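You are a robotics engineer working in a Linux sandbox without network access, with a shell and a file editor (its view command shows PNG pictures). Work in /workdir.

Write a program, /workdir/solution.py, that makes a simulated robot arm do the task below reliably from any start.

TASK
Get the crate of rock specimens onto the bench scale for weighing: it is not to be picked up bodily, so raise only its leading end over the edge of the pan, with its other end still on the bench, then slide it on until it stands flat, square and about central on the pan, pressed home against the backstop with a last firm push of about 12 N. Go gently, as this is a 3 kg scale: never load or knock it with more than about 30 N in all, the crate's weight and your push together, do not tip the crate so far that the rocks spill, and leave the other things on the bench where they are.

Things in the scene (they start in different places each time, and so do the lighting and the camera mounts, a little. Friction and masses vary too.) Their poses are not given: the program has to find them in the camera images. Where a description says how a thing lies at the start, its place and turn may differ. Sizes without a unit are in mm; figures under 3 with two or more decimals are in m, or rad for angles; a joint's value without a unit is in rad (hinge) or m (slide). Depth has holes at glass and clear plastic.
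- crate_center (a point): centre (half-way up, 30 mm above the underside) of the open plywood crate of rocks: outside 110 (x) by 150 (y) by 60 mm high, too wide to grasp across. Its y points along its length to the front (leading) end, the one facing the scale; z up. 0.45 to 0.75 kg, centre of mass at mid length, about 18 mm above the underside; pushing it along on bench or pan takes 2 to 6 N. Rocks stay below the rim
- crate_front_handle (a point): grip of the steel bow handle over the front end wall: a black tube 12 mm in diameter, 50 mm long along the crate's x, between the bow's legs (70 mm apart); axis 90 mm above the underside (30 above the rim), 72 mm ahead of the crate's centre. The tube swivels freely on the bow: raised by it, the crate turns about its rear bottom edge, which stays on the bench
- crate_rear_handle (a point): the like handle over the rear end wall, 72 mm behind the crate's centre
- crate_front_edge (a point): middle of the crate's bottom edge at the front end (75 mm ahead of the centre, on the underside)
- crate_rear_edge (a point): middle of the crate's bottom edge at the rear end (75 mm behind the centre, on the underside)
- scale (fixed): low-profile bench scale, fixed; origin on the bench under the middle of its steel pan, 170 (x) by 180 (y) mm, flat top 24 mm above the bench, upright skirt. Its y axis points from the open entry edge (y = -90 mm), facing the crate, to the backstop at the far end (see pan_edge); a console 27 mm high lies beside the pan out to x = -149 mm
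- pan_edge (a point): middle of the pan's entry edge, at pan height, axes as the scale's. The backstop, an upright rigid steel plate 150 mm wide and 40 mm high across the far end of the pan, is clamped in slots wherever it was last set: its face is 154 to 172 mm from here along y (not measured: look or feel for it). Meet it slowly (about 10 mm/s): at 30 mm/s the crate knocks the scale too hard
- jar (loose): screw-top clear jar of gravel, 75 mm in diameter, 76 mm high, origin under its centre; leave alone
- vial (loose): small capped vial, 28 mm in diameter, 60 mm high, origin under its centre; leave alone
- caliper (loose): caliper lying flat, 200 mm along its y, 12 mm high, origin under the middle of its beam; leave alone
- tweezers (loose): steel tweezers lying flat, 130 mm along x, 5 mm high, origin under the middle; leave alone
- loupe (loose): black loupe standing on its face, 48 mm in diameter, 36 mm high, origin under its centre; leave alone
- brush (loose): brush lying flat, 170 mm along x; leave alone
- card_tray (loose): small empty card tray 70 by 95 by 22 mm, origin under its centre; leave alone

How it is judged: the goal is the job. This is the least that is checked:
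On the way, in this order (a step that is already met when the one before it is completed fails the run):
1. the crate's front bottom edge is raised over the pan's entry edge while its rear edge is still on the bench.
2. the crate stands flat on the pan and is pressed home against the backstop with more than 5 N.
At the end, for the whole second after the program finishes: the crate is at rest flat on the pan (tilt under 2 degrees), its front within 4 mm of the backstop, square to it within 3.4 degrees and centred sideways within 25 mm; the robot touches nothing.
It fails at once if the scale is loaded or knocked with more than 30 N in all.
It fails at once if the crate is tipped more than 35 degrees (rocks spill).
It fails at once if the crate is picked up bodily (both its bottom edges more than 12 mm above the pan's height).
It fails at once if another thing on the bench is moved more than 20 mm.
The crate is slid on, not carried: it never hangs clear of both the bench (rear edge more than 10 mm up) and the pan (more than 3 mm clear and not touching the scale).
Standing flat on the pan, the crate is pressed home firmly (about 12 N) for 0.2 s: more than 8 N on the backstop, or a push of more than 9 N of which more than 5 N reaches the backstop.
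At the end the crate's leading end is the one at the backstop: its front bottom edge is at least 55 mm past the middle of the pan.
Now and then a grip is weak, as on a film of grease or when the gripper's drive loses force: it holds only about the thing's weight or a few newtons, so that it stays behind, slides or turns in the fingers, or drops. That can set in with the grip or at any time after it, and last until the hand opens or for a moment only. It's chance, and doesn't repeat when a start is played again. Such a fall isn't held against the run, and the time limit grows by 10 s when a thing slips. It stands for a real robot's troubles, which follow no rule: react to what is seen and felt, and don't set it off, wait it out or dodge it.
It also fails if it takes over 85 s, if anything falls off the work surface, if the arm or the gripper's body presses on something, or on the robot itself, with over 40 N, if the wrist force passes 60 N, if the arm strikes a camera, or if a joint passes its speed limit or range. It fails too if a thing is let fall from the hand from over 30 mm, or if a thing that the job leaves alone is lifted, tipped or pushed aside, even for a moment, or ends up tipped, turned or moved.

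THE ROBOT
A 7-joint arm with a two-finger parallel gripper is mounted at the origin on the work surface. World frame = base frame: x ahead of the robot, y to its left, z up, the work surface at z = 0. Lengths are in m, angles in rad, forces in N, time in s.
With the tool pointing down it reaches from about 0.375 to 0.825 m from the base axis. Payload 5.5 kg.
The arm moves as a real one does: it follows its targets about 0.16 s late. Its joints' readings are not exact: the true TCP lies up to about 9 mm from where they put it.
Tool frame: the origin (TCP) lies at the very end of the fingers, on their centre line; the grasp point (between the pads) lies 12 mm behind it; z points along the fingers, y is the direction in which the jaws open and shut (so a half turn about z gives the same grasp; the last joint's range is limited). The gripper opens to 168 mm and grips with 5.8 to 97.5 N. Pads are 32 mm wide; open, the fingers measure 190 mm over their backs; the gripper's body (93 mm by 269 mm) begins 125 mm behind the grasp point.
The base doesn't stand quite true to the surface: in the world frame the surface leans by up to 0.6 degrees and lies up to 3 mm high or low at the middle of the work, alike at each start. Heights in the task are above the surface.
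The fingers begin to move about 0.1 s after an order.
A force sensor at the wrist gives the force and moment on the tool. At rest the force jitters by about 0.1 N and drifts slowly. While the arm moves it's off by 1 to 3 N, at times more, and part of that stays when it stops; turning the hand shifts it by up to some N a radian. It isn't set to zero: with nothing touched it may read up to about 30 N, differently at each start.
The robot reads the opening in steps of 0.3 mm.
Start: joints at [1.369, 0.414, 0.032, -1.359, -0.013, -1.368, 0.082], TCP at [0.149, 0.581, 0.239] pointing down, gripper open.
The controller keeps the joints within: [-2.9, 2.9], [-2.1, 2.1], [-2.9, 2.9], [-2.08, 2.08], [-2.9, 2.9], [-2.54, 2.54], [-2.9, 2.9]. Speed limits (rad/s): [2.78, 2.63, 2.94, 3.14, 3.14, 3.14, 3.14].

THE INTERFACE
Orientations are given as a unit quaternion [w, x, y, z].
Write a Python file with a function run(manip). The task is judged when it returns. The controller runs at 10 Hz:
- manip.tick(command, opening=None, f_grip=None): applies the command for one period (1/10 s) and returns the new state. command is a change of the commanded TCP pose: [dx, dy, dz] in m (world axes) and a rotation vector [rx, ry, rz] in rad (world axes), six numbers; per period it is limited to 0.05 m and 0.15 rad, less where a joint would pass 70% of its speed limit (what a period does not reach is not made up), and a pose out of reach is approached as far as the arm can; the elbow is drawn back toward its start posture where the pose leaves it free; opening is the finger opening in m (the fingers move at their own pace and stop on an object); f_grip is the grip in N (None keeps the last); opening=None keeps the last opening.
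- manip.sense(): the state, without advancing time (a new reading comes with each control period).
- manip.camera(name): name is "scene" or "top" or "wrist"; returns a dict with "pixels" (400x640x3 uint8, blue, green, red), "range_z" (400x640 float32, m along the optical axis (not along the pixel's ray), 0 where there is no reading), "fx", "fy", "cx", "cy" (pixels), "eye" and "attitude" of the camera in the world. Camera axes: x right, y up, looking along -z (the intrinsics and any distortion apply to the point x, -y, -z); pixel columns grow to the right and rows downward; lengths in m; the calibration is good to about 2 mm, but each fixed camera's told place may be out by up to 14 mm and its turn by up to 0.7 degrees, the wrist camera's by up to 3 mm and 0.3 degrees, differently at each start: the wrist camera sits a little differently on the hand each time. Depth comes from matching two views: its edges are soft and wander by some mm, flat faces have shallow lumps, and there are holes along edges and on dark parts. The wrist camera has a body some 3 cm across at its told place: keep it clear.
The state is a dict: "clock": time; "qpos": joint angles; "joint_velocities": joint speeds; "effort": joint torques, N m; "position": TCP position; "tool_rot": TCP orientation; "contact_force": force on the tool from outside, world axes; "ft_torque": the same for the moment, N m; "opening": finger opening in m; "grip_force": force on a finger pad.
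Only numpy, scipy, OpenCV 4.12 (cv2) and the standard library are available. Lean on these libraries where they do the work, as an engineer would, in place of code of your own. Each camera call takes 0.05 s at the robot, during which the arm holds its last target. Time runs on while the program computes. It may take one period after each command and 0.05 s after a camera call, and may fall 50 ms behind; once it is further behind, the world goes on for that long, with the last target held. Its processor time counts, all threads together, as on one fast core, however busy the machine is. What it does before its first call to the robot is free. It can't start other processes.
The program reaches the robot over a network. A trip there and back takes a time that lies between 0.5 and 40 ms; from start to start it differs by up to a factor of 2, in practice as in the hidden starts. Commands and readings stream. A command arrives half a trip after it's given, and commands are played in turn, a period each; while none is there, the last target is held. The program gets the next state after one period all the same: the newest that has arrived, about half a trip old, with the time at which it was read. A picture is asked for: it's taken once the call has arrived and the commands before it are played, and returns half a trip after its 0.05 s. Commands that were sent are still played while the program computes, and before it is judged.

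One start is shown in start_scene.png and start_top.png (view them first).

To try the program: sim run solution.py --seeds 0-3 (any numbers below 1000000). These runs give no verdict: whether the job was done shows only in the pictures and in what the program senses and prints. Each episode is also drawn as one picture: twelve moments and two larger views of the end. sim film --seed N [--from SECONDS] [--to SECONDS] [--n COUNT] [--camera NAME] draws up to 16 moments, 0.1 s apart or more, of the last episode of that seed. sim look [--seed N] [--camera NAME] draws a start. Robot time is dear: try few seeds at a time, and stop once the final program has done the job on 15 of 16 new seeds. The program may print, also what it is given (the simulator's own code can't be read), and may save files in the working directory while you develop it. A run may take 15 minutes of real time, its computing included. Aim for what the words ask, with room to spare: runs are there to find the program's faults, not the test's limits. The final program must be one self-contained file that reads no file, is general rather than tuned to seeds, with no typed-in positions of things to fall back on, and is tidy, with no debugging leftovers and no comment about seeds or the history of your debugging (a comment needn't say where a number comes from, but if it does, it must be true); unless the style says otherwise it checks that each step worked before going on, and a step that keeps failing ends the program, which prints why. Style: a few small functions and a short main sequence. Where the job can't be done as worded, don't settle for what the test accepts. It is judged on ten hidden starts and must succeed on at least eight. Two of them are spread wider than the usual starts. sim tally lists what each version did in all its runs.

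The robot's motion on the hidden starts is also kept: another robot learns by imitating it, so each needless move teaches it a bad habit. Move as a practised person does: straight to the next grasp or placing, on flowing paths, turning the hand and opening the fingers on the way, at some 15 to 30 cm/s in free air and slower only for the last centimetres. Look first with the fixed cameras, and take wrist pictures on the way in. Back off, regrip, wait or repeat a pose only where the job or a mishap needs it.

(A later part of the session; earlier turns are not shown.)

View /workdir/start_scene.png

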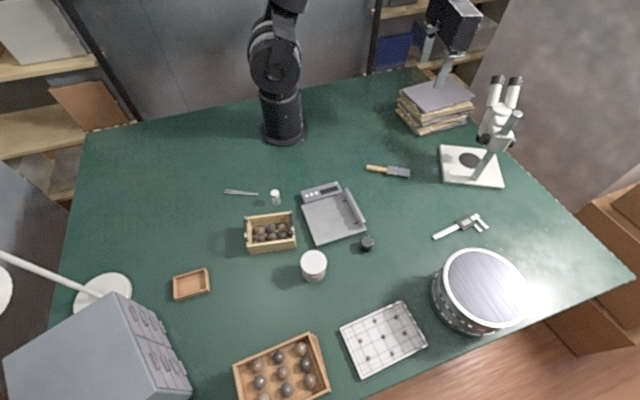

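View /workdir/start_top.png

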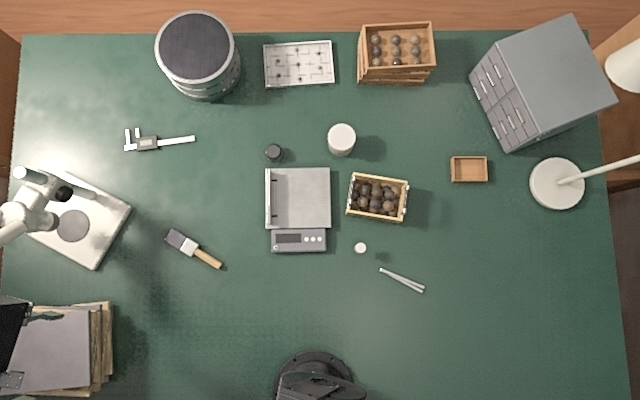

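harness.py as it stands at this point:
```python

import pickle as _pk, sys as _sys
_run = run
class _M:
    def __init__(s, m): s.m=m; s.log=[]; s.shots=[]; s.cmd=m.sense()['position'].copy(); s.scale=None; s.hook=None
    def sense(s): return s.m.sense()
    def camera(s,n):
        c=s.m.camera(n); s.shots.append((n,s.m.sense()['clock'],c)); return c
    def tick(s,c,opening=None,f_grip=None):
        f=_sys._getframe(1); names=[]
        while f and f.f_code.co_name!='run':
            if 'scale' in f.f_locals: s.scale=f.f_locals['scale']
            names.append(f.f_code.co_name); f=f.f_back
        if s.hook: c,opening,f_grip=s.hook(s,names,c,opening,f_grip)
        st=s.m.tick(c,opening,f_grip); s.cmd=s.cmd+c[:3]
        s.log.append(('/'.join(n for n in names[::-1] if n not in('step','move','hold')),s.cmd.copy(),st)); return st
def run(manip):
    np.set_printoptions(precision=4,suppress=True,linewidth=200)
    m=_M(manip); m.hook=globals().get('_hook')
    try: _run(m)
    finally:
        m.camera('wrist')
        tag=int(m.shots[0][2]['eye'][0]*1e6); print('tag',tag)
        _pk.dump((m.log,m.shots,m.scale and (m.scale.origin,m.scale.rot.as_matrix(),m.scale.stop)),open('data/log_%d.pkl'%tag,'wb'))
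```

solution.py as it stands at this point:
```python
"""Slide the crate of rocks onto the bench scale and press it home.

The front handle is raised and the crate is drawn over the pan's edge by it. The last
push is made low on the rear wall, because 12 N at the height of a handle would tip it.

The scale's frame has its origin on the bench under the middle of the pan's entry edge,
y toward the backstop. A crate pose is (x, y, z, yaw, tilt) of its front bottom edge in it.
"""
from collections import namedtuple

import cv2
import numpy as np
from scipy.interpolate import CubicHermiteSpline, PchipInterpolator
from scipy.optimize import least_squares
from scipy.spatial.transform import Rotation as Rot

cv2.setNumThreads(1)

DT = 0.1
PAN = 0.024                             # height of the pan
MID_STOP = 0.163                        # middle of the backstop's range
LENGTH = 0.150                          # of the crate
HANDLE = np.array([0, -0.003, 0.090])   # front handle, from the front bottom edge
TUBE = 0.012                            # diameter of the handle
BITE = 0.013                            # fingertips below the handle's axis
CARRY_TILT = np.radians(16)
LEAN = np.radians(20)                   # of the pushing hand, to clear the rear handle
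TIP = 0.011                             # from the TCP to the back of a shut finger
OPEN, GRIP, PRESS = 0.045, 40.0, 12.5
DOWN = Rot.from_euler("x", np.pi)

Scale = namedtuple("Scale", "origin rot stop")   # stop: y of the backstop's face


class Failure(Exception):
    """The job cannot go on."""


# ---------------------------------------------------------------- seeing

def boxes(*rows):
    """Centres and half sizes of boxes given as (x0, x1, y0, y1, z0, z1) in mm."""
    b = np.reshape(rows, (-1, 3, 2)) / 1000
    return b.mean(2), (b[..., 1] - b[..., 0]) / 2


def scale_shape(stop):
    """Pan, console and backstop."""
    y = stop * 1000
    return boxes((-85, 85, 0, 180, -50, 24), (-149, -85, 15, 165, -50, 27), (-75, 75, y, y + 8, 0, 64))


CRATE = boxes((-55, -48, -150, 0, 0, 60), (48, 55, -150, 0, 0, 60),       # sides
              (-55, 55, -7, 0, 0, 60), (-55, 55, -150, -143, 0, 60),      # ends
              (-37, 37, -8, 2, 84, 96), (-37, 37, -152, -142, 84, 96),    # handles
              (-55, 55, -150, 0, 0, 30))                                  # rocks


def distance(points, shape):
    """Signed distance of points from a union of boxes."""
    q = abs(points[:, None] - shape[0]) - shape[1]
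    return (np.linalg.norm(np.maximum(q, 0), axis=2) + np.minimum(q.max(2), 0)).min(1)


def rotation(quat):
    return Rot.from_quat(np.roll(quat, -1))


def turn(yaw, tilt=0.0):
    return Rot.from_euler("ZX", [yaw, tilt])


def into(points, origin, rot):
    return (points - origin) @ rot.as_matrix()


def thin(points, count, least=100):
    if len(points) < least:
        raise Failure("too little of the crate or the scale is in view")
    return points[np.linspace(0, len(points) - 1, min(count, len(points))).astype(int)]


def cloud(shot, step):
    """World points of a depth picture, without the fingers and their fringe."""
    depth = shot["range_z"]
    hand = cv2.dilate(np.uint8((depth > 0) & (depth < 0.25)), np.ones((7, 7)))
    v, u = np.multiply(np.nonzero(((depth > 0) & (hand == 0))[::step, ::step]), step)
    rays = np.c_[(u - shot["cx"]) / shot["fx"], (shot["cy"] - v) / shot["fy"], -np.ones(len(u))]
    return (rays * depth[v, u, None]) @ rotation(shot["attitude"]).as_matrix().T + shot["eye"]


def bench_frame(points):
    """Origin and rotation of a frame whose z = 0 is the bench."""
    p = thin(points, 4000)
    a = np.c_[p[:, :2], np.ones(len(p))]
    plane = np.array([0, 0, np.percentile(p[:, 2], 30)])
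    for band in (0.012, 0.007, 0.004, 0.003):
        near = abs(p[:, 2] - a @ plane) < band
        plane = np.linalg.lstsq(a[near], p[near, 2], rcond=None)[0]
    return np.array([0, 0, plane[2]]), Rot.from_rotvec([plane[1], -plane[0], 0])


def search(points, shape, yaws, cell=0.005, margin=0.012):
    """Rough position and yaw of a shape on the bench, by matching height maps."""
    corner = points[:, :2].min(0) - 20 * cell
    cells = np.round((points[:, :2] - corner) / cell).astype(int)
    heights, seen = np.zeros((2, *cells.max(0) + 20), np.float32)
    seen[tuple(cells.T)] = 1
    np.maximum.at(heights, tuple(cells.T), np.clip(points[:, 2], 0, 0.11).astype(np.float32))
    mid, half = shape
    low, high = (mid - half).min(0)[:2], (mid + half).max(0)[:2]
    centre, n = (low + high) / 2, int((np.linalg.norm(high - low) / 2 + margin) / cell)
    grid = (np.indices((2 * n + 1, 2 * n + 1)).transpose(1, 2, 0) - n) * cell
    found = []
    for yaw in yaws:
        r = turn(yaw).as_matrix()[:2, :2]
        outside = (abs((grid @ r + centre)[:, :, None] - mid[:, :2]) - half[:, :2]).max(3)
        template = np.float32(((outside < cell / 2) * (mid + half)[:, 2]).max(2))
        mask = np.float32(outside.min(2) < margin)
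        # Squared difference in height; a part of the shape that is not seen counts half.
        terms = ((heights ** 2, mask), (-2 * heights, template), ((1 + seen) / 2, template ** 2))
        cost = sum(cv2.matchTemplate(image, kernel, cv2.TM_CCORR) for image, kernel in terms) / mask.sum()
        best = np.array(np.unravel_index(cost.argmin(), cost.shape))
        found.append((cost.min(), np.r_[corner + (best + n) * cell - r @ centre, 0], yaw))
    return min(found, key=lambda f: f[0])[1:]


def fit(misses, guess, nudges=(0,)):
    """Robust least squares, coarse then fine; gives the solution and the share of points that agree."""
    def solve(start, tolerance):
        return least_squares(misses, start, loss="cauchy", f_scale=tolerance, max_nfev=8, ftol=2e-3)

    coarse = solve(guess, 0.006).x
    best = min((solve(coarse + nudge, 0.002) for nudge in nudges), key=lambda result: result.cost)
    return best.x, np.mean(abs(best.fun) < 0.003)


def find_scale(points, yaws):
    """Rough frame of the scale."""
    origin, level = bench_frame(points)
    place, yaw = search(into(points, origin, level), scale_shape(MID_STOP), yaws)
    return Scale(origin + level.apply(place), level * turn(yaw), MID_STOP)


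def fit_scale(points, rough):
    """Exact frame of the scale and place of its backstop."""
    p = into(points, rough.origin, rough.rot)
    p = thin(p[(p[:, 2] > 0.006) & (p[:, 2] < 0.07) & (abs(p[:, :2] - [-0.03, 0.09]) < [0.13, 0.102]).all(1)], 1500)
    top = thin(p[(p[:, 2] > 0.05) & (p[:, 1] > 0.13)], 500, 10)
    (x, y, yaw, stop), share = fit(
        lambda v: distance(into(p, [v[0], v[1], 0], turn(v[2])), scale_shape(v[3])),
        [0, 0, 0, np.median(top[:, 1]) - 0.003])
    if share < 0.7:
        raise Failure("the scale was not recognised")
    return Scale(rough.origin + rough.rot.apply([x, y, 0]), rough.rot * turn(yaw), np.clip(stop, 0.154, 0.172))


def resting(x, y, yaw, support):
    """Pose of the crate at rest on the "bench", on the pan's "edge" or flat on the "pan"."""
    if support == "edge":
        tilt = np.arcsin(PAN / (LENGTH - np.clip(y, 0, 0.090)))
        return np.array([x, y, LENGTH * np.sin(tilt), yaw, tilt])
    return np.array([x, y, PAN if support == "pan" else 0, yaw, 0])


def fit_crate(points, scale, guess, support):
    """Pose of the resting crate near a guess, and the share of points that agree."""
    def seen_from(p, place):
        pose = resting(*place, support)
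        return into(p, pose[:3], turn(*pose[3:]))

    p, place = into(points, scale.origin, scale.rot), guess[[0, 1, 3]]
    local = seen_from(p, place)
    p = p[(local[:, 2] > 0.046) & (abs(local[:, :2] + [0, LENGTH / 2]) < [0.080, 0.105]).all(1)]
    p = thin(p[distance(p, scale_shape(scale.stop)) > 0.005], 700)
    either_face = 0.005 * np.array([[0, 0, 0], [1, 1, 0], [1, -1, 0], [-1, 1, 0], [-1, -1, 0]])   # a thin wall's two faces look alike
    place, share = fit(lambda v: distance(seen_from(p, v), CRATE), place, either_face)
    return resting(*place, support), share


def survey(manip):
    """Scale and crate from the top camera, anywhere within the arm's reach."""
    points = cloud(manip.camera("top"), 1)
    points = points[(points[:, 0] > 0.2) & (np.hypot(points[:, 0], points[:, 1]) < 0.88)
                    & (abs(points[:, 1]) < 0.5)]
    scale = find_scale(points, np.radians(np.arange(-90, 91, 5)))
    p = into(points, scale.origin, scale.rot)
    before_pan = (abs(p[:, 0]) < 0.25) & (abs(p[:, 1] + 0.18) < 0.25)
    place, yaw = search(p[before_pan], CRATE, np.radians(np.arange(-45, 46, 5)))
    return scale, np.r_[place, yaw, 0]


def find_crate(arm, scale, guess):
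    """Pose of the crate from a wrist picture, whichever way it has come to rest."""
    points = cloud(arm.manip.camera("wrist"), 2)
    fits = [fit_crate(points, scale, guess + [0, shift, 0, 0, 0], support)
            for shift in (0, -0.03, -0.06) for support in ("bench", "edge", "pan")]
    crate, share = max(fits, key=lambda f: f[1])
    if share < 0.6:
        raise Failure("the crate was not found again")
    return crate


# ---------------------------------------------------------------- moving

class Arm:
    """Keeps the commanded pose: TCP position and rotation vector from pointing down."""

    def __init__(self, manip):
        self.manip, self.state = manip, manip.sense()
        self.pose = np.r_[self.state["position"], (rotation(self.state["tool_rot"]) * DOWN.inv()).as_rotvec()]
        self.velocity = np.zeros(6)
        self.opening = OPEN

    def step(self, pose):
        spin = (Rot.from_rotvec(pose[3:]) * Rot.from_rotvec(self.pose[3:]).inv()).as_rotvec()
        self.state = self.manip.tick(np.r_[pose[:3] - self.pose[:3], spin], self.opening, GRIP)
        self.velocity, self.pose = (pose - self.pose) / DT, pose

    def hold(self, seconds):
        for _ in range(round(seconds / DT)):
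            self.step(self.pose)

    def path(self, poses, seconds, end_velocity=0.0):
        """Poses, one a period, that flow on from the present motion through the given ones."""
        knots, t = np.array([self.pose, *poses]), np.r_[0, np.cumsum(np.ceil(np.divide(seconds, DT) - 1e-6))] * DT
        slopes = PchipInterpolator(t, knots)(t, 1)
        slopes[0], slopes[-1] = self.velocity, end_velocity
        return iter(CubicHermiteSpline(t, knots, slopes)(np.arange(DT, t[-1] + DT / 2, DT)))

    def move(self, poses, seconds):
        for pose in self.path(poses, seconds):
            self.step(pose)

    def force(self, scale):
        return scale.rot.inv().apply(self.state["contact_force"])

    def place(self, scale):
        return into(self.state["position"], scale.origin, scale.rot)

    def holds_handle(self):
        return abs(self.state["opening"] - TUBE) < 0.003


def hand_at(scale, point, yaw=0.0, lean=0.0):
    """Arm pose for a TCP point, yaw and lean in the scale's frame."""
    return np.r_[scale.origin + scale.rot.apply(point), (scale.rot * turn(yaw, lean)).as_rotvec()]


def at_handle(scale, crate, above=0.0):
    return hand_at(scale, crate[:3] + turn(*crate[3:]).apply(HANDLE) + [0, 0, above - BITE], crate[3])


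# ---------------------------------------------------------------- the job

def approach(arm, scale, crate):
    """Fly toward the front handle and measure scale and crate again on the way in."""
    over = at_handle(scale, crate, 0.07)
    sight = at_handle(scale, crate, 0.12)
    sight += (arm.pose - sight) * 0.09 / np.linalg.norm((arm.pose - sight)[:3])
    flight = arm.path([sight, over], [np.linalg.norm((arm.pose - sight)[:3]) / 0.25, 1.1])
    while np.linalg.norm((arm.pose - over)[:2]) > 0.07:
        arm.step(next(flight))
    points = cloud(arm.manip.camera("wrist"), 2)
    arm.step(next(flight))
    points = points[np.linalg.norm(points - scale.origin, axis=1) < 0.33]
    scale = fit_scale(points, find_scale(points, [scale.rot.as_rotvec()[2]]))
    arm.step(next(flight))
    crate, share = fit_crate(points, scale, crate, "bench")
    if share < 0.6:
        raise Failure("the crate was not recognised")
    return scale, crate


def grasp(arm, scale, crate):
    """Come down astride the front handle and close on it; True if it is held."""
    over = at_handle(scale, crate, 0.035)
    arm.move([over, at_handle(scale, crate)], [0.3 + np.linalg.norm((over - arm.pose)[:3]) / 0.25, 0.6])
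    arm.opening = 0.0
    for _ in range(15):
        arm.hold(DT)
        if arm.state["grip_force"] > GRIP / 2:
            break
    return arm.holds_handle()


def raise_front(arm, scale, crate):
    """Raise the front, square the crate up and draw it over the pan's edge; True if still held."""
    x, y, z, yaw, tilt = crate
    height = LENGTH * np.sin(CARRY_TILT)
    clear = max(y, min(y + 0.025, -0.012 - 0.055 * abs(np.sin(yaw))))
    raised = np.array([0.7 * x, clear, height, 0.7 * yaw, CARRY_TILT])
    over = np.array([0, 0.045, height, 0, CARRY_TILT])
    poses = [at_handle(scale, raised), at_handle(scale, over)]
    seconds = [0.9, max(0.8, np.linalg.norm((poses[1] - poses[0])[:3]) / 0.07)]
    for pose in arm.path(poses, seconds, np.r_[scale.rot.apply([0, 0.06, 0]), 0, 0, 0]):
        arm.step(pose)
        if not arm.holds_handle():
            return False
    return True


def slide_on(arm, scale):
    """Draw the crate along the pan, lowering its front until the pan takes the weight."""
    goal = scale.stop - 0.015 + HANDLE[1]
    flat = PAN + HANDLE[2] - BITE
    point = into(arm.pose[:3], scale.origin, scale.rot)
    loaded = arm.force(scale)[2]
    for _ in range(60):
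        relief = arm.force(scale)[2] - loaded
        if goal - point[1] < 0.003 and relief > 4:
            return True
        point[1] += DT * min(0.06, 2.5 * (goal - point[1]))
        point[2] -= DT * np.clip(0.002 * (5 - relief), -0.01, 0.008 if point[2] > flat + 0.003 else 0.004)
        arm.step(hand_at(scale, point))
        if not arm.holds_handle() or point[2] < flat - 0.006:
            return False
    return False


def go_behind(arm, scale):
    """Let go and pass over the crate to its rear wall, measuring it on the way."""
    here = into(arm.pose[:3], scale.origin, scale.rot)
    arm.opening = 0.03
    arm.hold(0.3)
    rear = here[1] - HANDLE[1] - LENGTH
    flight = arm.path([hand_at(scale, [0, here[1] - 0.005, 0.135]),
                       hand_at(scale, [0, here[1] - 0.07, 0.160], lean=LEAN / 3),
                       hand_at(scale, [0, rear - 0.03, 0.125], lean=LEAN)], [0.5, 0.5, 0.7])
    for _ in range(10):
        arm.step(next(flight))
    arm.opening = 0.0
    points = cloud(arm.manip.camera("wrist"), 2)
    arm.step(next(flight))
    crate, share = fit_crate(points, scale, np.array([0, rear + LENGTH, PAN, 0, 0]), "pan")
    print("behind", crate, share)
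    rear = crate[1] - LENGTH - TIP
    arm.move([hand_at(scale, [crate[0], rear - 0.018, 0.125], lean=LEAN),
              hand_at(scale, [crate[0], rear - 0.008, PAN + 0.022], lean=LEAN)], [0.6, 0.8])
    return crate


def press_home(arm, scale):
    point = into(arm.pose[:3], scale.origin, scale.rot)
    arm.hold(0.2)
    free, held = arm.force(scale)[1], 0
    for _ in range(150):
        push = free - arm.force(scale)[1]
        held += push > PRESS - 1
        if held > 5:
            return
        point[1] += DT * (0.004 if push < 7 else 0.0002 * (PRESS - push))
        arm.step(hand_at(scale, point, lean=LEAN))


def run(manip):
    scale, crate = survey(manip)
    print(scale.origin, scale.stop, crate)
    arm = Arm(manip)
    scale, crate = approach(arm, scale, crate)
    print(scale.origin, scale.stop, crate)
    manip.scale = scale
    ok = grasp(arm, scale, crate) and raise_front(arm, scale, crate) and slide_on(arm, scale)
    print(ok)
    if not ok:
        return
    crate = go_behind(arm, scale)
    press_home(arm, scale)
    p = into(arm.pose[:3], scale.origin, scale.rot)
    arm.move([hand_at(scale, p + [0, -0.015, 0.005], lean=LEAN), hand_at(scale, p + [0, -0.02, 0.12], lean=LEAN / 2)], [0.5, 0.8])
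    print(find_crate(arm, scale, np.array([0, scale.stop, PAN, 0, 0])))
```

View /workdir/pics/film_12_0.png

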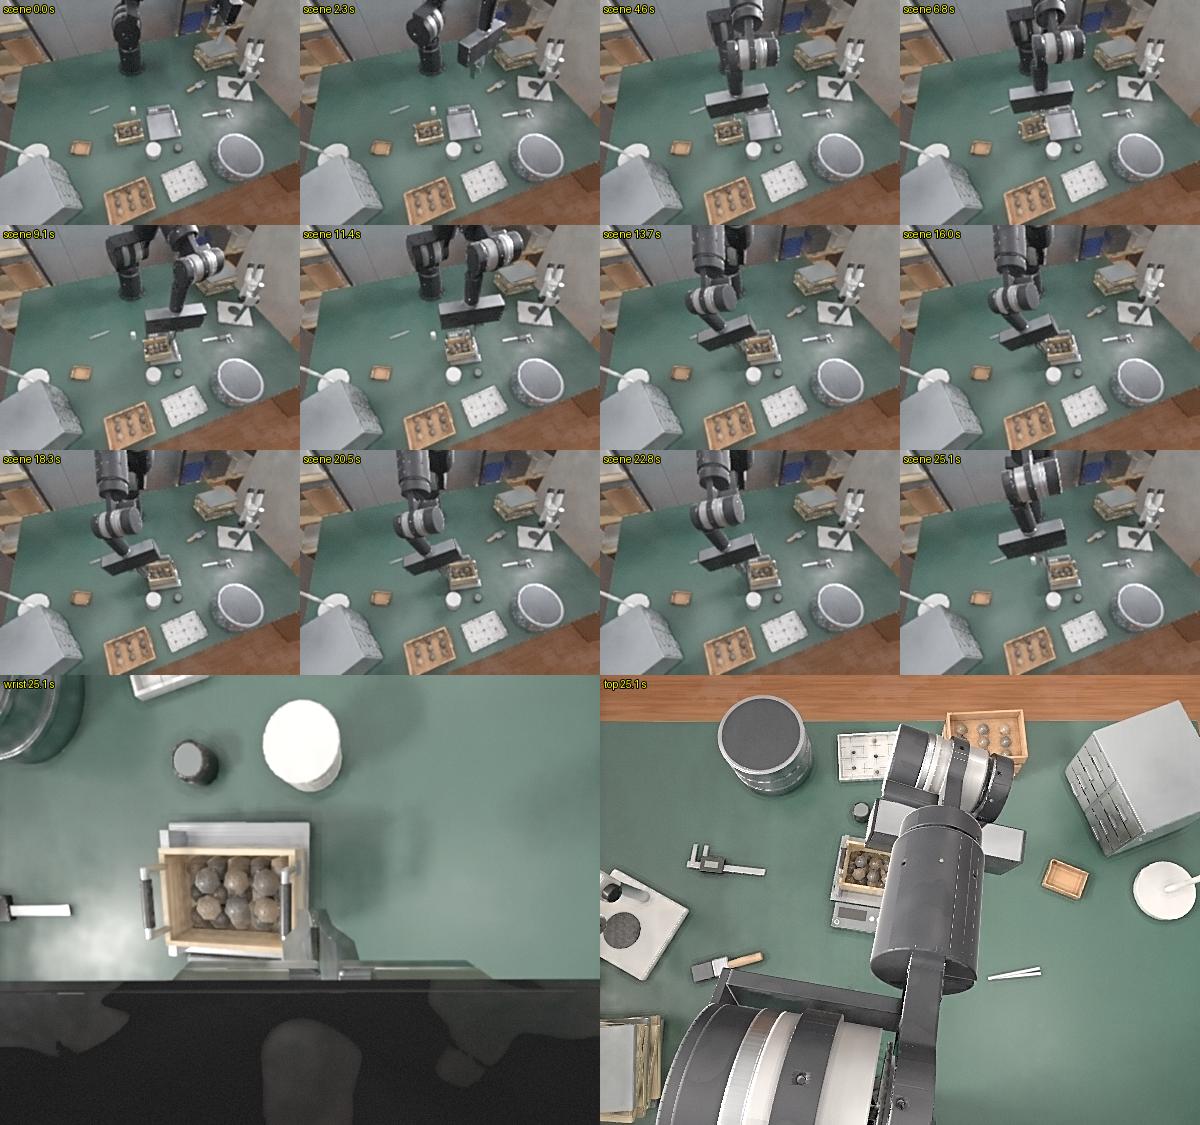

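```bash
cd /workdir; python3 - <<'E'
s=open('solution.py').read()
s=s.replace('''BITE = 0.013                            # fingertips below the handle's axis
CARRY_TILT = np.radians(16)
''','''BITE = 0.012                            # fingertips below the handle's axis
CARRY = 0.129                           # handle height that tips the crate by 17 degrees
SHORT = 0.016                           # gap left between handle and backstop for the last push
''')
s=s.replace('''OPEN, GRIP, PRESS = 0.045, 40.0, 12.5
''','''OPEN, GRIP = 0.045, 40.0                # finger opening for the handle, and grip in N
PRESS = 12.0                            # last push in N
''').replace("TUBE = 0.012                            # diameter of the handle\n","")
s=s.replace('''def thin(points, count, least=100):
    if len(points) < least:
        raise Failure("too little of the crate or the scale is in view")
''','''def thin(points, count):
    if len(points) < 20:
        raise Failure("too little of the bench or the scale is in view")
''').replace('500, 10)','500)')
a=s.index('def fit_scale')
s=s[:a]+'''def fit_scale(points, rough):
    """Exact frame of the scale with the place of its backstop, and the share of points that agree."""
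    p = into(points, rough.origin, rough.rot)
    p = thin(p[(abs(p - [-0.03, 0.09, 0.038]) < [0.13, 0.102, 0.032]).all(1)], 1500)
    plate = thin(p[(p[:, 2] > 0.05) & (p[:, 1] > 0.13)], 500)
    (x, y, yaw, stop), share = fit(
        lambda v: distance(into(p, [v[0], v[1], 0], turn(v[2])), scale_shape(v[3])),
        [0, 0, 0, np.median(plate[:, 1]) - 0.003])
    origin = rough.origin + rough.rot.apply([x, y, 0])
    return Scale(origin, rough.rot * turn(yaw), np.clip(stop, 0.154, 0.172)), share


def resting(x, y, yaw, support):
    """The crate at rest on the "bench", leaning on the pan's "edge" or flat on the "pan"."""
    if support == "edge":
        tilt = np.arcsin(PAN / (LENGTH - np.clip(y, 0, 0.090)))
        return Crate(x, y, LENGTH * np.sin(tilt), yaw, tilt, support)
    return Crate(x, y, PAN if support == "pan" else 0.0, yaw, 0.0, support)


def fit_crate(points, scale, guess):
    """The resting crate near a guess, and the share of points that agree."""
    def seen_from(crate):
        return into(p, crate[:3], turn(crate.yaw, crate.tilt))

    p = into(points, scale.origin, scale.rot)
    p = p[(abs(seen_from(guess) - [0, -LENGTH / 2, 0.090]) < [0.080, 0.105, 0.044]).all(1)]
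    p = p[distance(p, scale_shape(scale.stop)) > 0.005]
    if len(p) < 200:
        return guess, 0.0
    p = thin(p, 700)
    # The two faces of a thin wall look alike, so the fit is tried from either.
    nudges = 0.005 * np.array([[0, 0, 0], [1, 1, 0], [1, -1, 0], [-1, 1, 0], [-1, -1, 0]])
    place, share = fit(lambda v: distance(seen_from(resting(*v, guess.support)), CRATE),
                       [guess.x, guess.y, guess.yaw], nudges)
    return resting(*place, guess.support), share


def survey(manip):
    """Rough scale and crate from the top camera."""
    points = cloud(manip.camera("top"), 1)
    x, y = points[:, :2].T
    points = points[(x > 0.2) & (np.hypot(x, y) < 0.9) & (abs(y) < 0.5)]
    scale = find_scale(points, np.radians(np.arange(-90, 91, 5)))
    p = into(points, scale.origin, scale.rot)
    before_pan = (abs(p[:, :2] - [0, -0.18]) < 0.25).all(1)
    (x, y, _), yaw = search(p[before_pan], CRATE, np.radians(np.arange(-45, 46, 5)))
    return scale, resting(x, y, yaw, "bench")


def find_crate(arm, scale, x, y, yaw):
    """The crate near a place, from a wrist picture, whichever way it has come to rest."""
    points, fits = cloud(arm.manip.camera("wrist"), 2), []
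    for shift, support in product((0, 0.03, -0.03), ("pan", "edge", "bench")):
        fits.append(fit_crate(points, scale, resting(x, y + shift, yaw, support)))
        if fits[-1][1] > 0.82:
            break
    crate, share = max(fits, key=lambda f: f[1])
    if share < AGREE:
        raise Failure("the crate was not found where it was left")
    return crate


# ---------------------------------------------------------------- moving

class Arm:
    """Keeps the commanded pose: TCP position and rotation vector from pointing down."""

    def __init__(self, manip):
        self.manip, self.state = manip, manip.sense()
        self.pose = np.r_[self.state["position"], (rotation(self.state["tool_rot"]) * DOWN.inv()).as_rotvec()]
        self.velocity = np.zeros(6)
        self.opening = OPEN

    def step(self, pose):
        spin = (Rot.from_rotvec(pose[3:]) * Rot.from_rotvec(self.pose[3:]).inv()).as_rotvec()
        self.state = self.manip.tick(np.r_[pose[:3] - self.pose[:3], spin], self.opening, GRIP)
        self.velocity, self.pose = (pose - self.pose) / DT, pose

    def wait_for(self, condition, seconds):
        for _ in range(round(seconds / DT)):
            self.step(self.pose)
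            if condition(self.state):
                return True
        return False

    def path(self, poses, seconds, end_velocity=(0, 0, 0)):
        """Poses, one a period, that flow on from the present motion through the given ones."""
        knots, ticks = np.array([self.pose, *poses]), np.cumsum(np.round(np.r_[0, seconds] / DT))
        slopes = PchipInterpolator(ticks, knots)(ticks, 1)
        slopes[0], slopes[-1] = self.velocity * DT, np.r_[end_velocity, 0, 0, 0] * DT
        return iter(CubicHermiteSpline(ticks, knots, slopes)(np.arange(1, ticks[-1] + 1)))

    def move(self, *path):
        for pose in self.path(*path):
            self.step(pose)

    def range_to(self, pose):
        return np.linalg.norm(pose[:3] - self.pose[:3])

    def point(self, scale):
        return into(self.pose[:3], scale.origin, scale.rot)

    def yaw(self, scale):
        return (scale.rot.inv() * Rot.from_rotvec(self.pose[3:])).as_rotvec()[2]

    def force(self, scale):
        return scale.rot.inv().apply(self.state["contact_force"])

    def holds_handle(self):
        return self.state["opening"] > 0.008


def hand_at(scale, point, yaw=0.0, lean=0.0):
    """Arm pose for a TCP point, yaw and lean in the scale's frame."""
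    return np.r_[scale.origin + scale.rot.apply(point), (scale.rot * turn(yaw, lean)).as_rotvec()]


def at_handle(scale, crate, above=0.0):
    handle = crate[:3] + turn(crate.yaw, crate.tilt).apply(HANDLE)
    return hand_at(scale, handle + [0, 0, above - BITE], crate.yaw)


# ---------------------------------------------------------------- the job

def approach(arm, scale, crate):
    """Fly toward the front handle and measure scale and crate exactly on the way in."""
    over, sight = at_handle(scale, crate, 0.07), at_handle(scale, crate, 0.12)
    sight += (arm.pose - sight) * 0.09 / arm.range_to(sight)
    flight = arm.path([sight, over], [arm.range_to(sight) / 0.24, 1.1])
    while np.linalg.norm((arm.pose - over)[:2]) > 0.07:
        arm.step(next(flight))
    for _ in range(3):
        points = cloud(arm.manip.camera("wrist"), 2)
        points = points[np.linalg.norm(points - scale.origin, axis=1) < 0.36]
        arm.step(next(flight, over))
        exact, scale_share = fit_scale(points, find_scale(points, [scale.rot.as_rotvec()[2]]))
        arm.step(next(flight, over))
        found, crate_share = fit_crate(points, exact, crate)
        if min(scale_share, crate_share) > AGREE:
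            return exact, found
    raise Failure("the wrist camera did not recognise the scale and the crate")


def grasp(arm, scale, crate):
    """Come down astride the front handle and close on it; True if it is held."""
    over, arm.opening = at_handle(scale, crate, 0.035), OPEN
    arm.move([over, at_handle(scale, crate)], [0.35 + arm.range_to(over) / 0.25, 0.6])
    arm.opening = 0.0
    arm.wait_for(lambda s: s["opening"] < 0.014, 1.0)
    return arm.holds_handle()


def raise_front(arm, scale, crate):
    """Raise the front end, square the crate up and draw it over the pan's edge; True if still held."""
    x, y, z = arm.point(scale)
    top = z + 0.004 if crate.support == "pan" else max(z + 0.004, CARRY - BITE)
    if crate.support == "bench":
        # Raising swings the front edge 27 mm ahead of the handle: its corners must stay short of the skirt.
        room = -crate.y - 0.055 * abs(np.sin(crate.yaw)) - 0.010
        y += np.clip(room - 0.027, -0.032, 0.015)
    raised = hand_at(scale, [0.6 * x, y, top], 0.6 * crate.yaw)
    over = hand_at(scale, [0, np.clip(y + 0.02, 0.015, scale.stop - SHORT), top])
    seconds = [0.9, max(0.8, np.linalg.norm((over - raised)[:3]) / 0.07, abs(crate.yaw) / 0.3)]
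    speed = 0 if crate.support == "pan" else DRAW
    start = arm.force(scale)
    for pose in arm.path([raised, over], seconds, scale.rot.apply([0, speed, 0])):
        arm.step(pose)
        if not arm.holds_handle() or np.linalg.norm((arm.force(scale) - start)[:2]) > SNAG:
            return False
    return True


def slide_on(arm, scale):
    """Draw the crate along, lowering its front until the pan takes the weight; True if still held."""
    goal, flat = scale.stop - SHORT, PAN + HANDLE[2] - BITE
    point, loaded, touched = arm.point(scale), arm.force(scale), False
    while point[2] > flat - 0.006:
        change, there = arm.force(scale) - loaded, goal - point[1] < 0.003
        if not arm.holds_handle() or np.linalg.norm(change[:2]) > SNAG or point[2] > CARRY + 0.01:
            return False
        if change[2] > 5:
            if there:
                break
            touched = True          # early, as when the handle has slid: ease off until the end
            point[2] += 0.001
        elif there or not touched:
            point[2] -= DT * (0.006 if point[2] > flat + 0.003 else 0.004)
        point[1] += DT * min(DRAW, 3 * (goal - point[1]))
        arm.step(hand_at(scale, point))
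    return True


def let_go(arm, scale, placed):
    """Rise clear of the handle, heading for the crate's rear if it was placed, and see how it lies."""
    (x, y, z), yaw = arm.point(scale), arm.yaw(scale)
    if arm.holds_handle():
        arm.opening = OPEN
        if not arm.wait_for(lambda s: s["opening"] > 0.016, 1.0):
            raise Failure("the fingers did not open")
    clear = hand_at(scale, [x, y, z + 0.035], yaw)
    if placed:
        above = hand_at(scale, [x, y - 0.06, z + 0.065], yaw, LEAN / 3)
        arm.move([clear, above], [0.5, 0.5], scale.rot.apply([0, -0.16, 0]))
    else:
        arm.move([clear, hand_at(scale, [x, y - 0.02, 0.19], yaw)], [0.5, 0.7])
    return find_crate(arm, scale, x, y, yaw)


def press_home(arm, scale, crate):
    """Push low on the rear wall with shut fingers until the backstop bears; True if pressed home."""
    rear, home = crate.y - LENGTH - TIP, scale.stop - LENGTH - TIP
    point = np.array([crate.x, rear - 0.011, PAN + 0.022])
    behind, arm.opening = hand_at(scale, [crate.x, rear - 0.018, 0.125], lean=LEAN), 0.0
    arm.move([behind, hand_at(scale, point, lean=LEAN)], [0.2 + arm.range_to(behind) / 0.25, 0.8])
    free, firm = [], 0
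    for _ in range(200):
        if len(free) < 5:
            free.append(arm.force(scale)[1])
        push = np.median(free) - arm.force(scale)[1]
        firm = firm + 1 if push > PRESS - 0.3 else 0
        if firm > 4 or point[1] > home + 0.012:
            break
        # The arm is stiff and late, so it creeps the last millimetres and then feeds the force in.
        if push < 7.5:
            point[1] += DT * np.clip(2 * (home - 0.005 - point[1]), 0.004, 0.018)
        else:
            point[1] += DT * 0.0003 * (PRESS + 0.8 - push)
        arm.step(hand_at(scale, point, lean=LEAN))
    return firm > 4


def withdraw(arm, scale):
    """Leave the rear wall and see how the crate stands."""
    x, y, z = arm.point(scale)
    arm.move([hand_at(scale, [x, y - 0.014, z + 0.012], lean=LEAN),
              hand_at(scale, [x, y - 0.020, 0.16], lean=LEAN / 2)], [0.5, 0.8])
    return find_crate(arm, scale, x, y + TIP + LENGTH, 0.0)


def stands_on_pan(crate, scale, gap):
    """Flat, square, central and within the given gap of the backstop."""
    return (crate.support == "pan" and scale.stop - crate.y < gap
            and abs(crate.x) < 0.015 and abs(crate.yaw) < np.radians(2.2))


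def load_scale(manip):
    scale, crate = survey(manip)
    arm = Arm(manip)
    scale, crate = approach(arm, scale, crate)
    for _ in range(4):
        if not stands_on_pan(crate, scale, 0.040):
            placed = grasp(arm, scale, crate) and raise_front(arm, scale, crate) and slide_on(arm, scale)
            crate = let_go(arm, scale, placed)
        if stands_on_pan(crate, scale, 0.040):
            pressed = press_home(arm, scale, crate)
            crate = withdraw(arm, scale)
            if pressed and stands_on_pan(crate, scale, 0.005):
                return
        print(f"Not home: the crate is on the {crate.support}, {1000 * (scale.stop - crate.y):.0f} mm short, "
              f"{1000 * crate.x:.0f} mm aside and {np.degrees(crate.yaw):.1f} degrees askew.")
    raise Failure("the crate was not home after four tries")


def run(manip):
    try:
        load_scale(manip)
        print("The crate is on the scale, pressed home.")
    except Failure as failure:
        print(f"Stopped: {failure}.")
'''
s=s.replace('''DOWN = Rot''','''DRAW = 0.05                             # speed of drawing the crate along the pan
SNAG = 12.0                             # sideways force in N at which drawing stops
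AGREE = 0.7                             # least share of depth points that must fit a shape
DOWN = Rot''')
s=s.replace('''Scale = namedtuple("Scale", "origin rot stop")   # stop: y of the backstop's face
''','''Scale = namedtuple("Scale", "origin rot stop")             # stop: y of the backstop's face
Crate = namedtuple("Crate", "x y z yaw tilt support")      # x, y, z: middle of the front bottom edge
''').replace("y toward the backstop. A crate pose is (x, y, z, yaw, tilt) of its front bottom edge in it.","y toward the backstop. The crate's pose and the hand's points are given in that frame.")
s=s.replace("from collections import namedtuple\n","from collections import namedtuple\nfrom itertools import product\n")
open('solution.py','w').write(s)
h=open('harness.py').read()
h=h.replace("_run = run\n","""_run = run
_fc=fit_crate; _fs=fit_scale
def fit_crate(*a):
    c,s=_fc(*a); print('  crate %s x%.1f y%.1f yaw%.1f share %.2f'%(c.support,c.x*1e3,c.y*1e3,np.degrees(c.yaw),s)); return c,s
def fit_scale(*a):
    c,s=_fs(*a); print('  scale',c.origin,'yaw %.1f stop %.1f share %.2f'%(np.degrees(c.rot.as_rotvec()[2]),c.stop*1e3,s)); return c,s
""").replace("        m.camera('wrist')\n","").replace("f.f_code.co_name!='run'","f.f_code.co_name!='load_scale'").replace("'hold'","'wait_for'")
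h=h.replace("print('tag',tag)","""print('tag',tag)
        if m.scale:
            F=np.array([m.scale.rot.inv().apply(s['contact_force']) for n,c,s in m.log]); N=[n for n,c,s in m.log]
            i=0
            while i<len(N):
                j=i
                while j<len(N) and N[j]==N[i]: j+=1
                if N[i]=='grasp': b=F[j-3]
                if N[i] in('grasp','raise_front','slide_on','let_go','press_home'):
                    print('  %-11s t%.1f min'%(N[i],m.log[i][2]['clock']),(F[i:j]-b).min(0).round(1),'max',(F[i:j]-b).max(0).round(1),'grip %.1f..%.1f'%(min(l[2]['grip_force'] for l in m.log[i:j]),max(l[2]['grip_force'] for l in m.log[i:j])),'end',(m.scale.rot.inv().apply(m.log[j-1][2]['position']-m.scale.origin)*1e3).round(1))
                i=j""")
open('harness.py','w').write(h)
E
cat solution.py harness.py > dev.py; sim run dev.py --seeds 1-4
```

```text
seed 1: ran (20.16 s, 0.13 s of it while the program computed)
  peaks (forces smoothed over 0.04 s; joint_speed as a share of its limit): {'wrist_N': 12.16, 'joint_speed': 0.27}
  printed:
      scale [ 0.6015 -0.0199  0.0023] yaw 8.7 stop 162.5 share 0.98
      crate bench x-7.8 y-66.6 yaw-2.1 share 0.88
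      crate pan x0.3 y147.6 yaw0.2 share 0.89
      crate pan x-0.3 y162.6 yaw0.0 share 0.89
    The crate is on the scale, pressed home.
    tag 287115
      grasp       t3.7 min [-1.1 -0.7 -0.3] max [0.9 0.9 6.4] grip 0.0..40.0 end [ -8.3 -69.4  76.9]
      raise_front t5.4 min [-0.8 -1.7 -4.4] max [ 0.8 -0.1  3.4] grip 40.0..40.0 end [ -0.3   4.6 117.6]
      slide_on    t7.3 min [-0.7 -2.6 -3.9] max [ 0.8 -0.6  4.5] grip 40.0..40.0 end [  0.2 145.  101.6]
      let_go      t10.5 min [-1.1 -2.6 -1.6] max [0.6 1.5 7.6] grip 0.0..40.0 end [  0.6 114.3 159.7]
      press_home  t11.8 min [ -2.1 -13.2  -2. ] max [1.  1.6 0.8] grip 0.0..6.0 end [ 0.4  1.  46.5]
seed 2: ran (21.04 s, 0.24 s of it while the program computed)
  peaks (forces smoothed over 0.04 s; joint_speed as a share of its limit): {'wrist_N': 13.3, 'joint_speed': 0.27}
  printed:
      scale [ 0.607  -0.0099  0.0023] yaw -8.2 stop 159.6 share 0.98
      crate bench x19.8 y-55.2 yaw-10.2 share 0.88
      crate pan x-0.2 y142.0 yaw-0.0 share 0.90
      crate pan x0.6 y160.2 yaw-0.3 share 0.86
    The crate is on the scale, pressed home.
    tag 305426
      grasp       t3.7 min [-0.8 -0.4 -0.4] max [1.8 8.  1.4] grip 0.0..40.0 end [ 18.6 -57.9  76.6]
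      raise_front t5.4 min [-1.1 -1.8 -5.3] max [ 0.8 -0.  -3.5] grip 40.0..40.0 end [  0.9   4.1 117.7]
      slide_on    t7.2 min [-0.5 -2.6 -4.7] max [ 1.  -0.3  3.2] grip 40.0..40.0 end [ -0.3 142.3 101.7]
      let_go      t10.4 min [-0.9 -3.2 -1.1] max [0.8 2.2 8. ] grip 0.0..40.0 end [  3.1 111.7 161.7]
      press_home  t11.7 min [ -0.6 -13.2  -2. ] max [1.1 2.8 1.7] grip 0.0..6.5 end [ 0.2  1.3 46.5]
seed 3: ran (20.37 s, 0.17 s of it while the program computed)
  peaks (forces smoothed over 0.04 s; joint_speed as a share of its limit): {'wrist_N': 14.94, 'joint_speed': 0.29}
  printed:
      scale [0.5713 0.0643 0.0025] yaw 1.4 stop 157.8 share 0.98
      crate bench x-13.7 y-68.3 yaw-7.8 share 0.89
      crate pan x-0.5 y141.8 yaw0.3 share 0.91
      crate pan x0.2 y157.4 yaw-0.1 share 0.88
    The crate is on the scale, pressed home.
    tag 318570
      grasp       t3.4 min [-1.3 -0.9 -0.3] max [0.9 0.2 3.8] grip 0.0..40.0 end [-14.6 -71.1  76.8]
      raise_front t5.1 min [-0.5 -1.7 -4.7] max [ 1.4  0.  -3.5] grip 40.0..40.0 end [  0.2   4.6 119.2]
      slide_on    t7.0 min [-0.3 -2.6 -4.5] max [ 1.  -0.1  6.1] grip 40.0..40.0 end [ -0.5 141.3 100.8]
      let_go      t10.5 min [-2.1 -1.3 -1. ] max [ 0.4  1.7 10.4] grip 0.0..40.0 end [  3.5 110.5 160.5]
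      press_home  t11.7 min [ -1.4 -14.7  -1.4] max [1.3 2.  2.5] grip 0.0..7.2 end [-0.2 -2.8 46.5]
seed 4: ran (20.57 s, 0.35 s of it while the program computed)
  peaks (forces smoothed over 0.04 s; joint_speed as a share of its limit): {'wrist_N': 17.18, 'joint_speed': 0.33}
  printed:
      scale [ 0.5238 -0.0027 -0.0012] yaw -8.1 stop 158.9 share 0.98
      crate bench x17.5 y-70.7 yaw-7.7 share 0.90
      crate pan x-1.3 y142.9 yaw0.7 share 0.92
      crate pan x-0.0 y158.5 yaw0.1 share 0.86
    The crate is on the scale, pressed home.
    tag 291299
      grasp       t3.6 min [-0.1 -1.  -3.7] max [1.  0.9 0.6] grip 0.0..40.0 end [ 16.3 -73.5  76.6]
      raise_front t5.2 min [-0.9 -1.4 -4.9] max [ 0.5 -0.2 -3.6] grip 40.0..40.0 end [  0.6   4.9 117.6]
      slide_on    t7.2 min [-0.9 -2.2 -4.2] max [ 0.2 -0.5  3.5] grip 40.0..40.0 end [ -0.7 142.2 100.8]
      let_go      t10.6 min [-0.5 -0.7 -0.8] max [0.4 1.7 8.5] grip 0.0..40.0 end [  2.5 115.4 160.6]
      press_home  t12.0 min [ -3.6 -16.8  -1. ] max [1.1 1.9 5. ] grip 0.0..7.9 end [-1.3 -2.1 46.4]
seed 1 drawn, picture: /workdir/pics/film_16_1.png
seed 2 drawn, picture: /workdir/pics/film_16_2.png
seed 3 drawn, picture: /workdir/pics/film_16_3.png
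seed 4 drawn, picture: /workdir/pics/film_16_4.png
4 run
```

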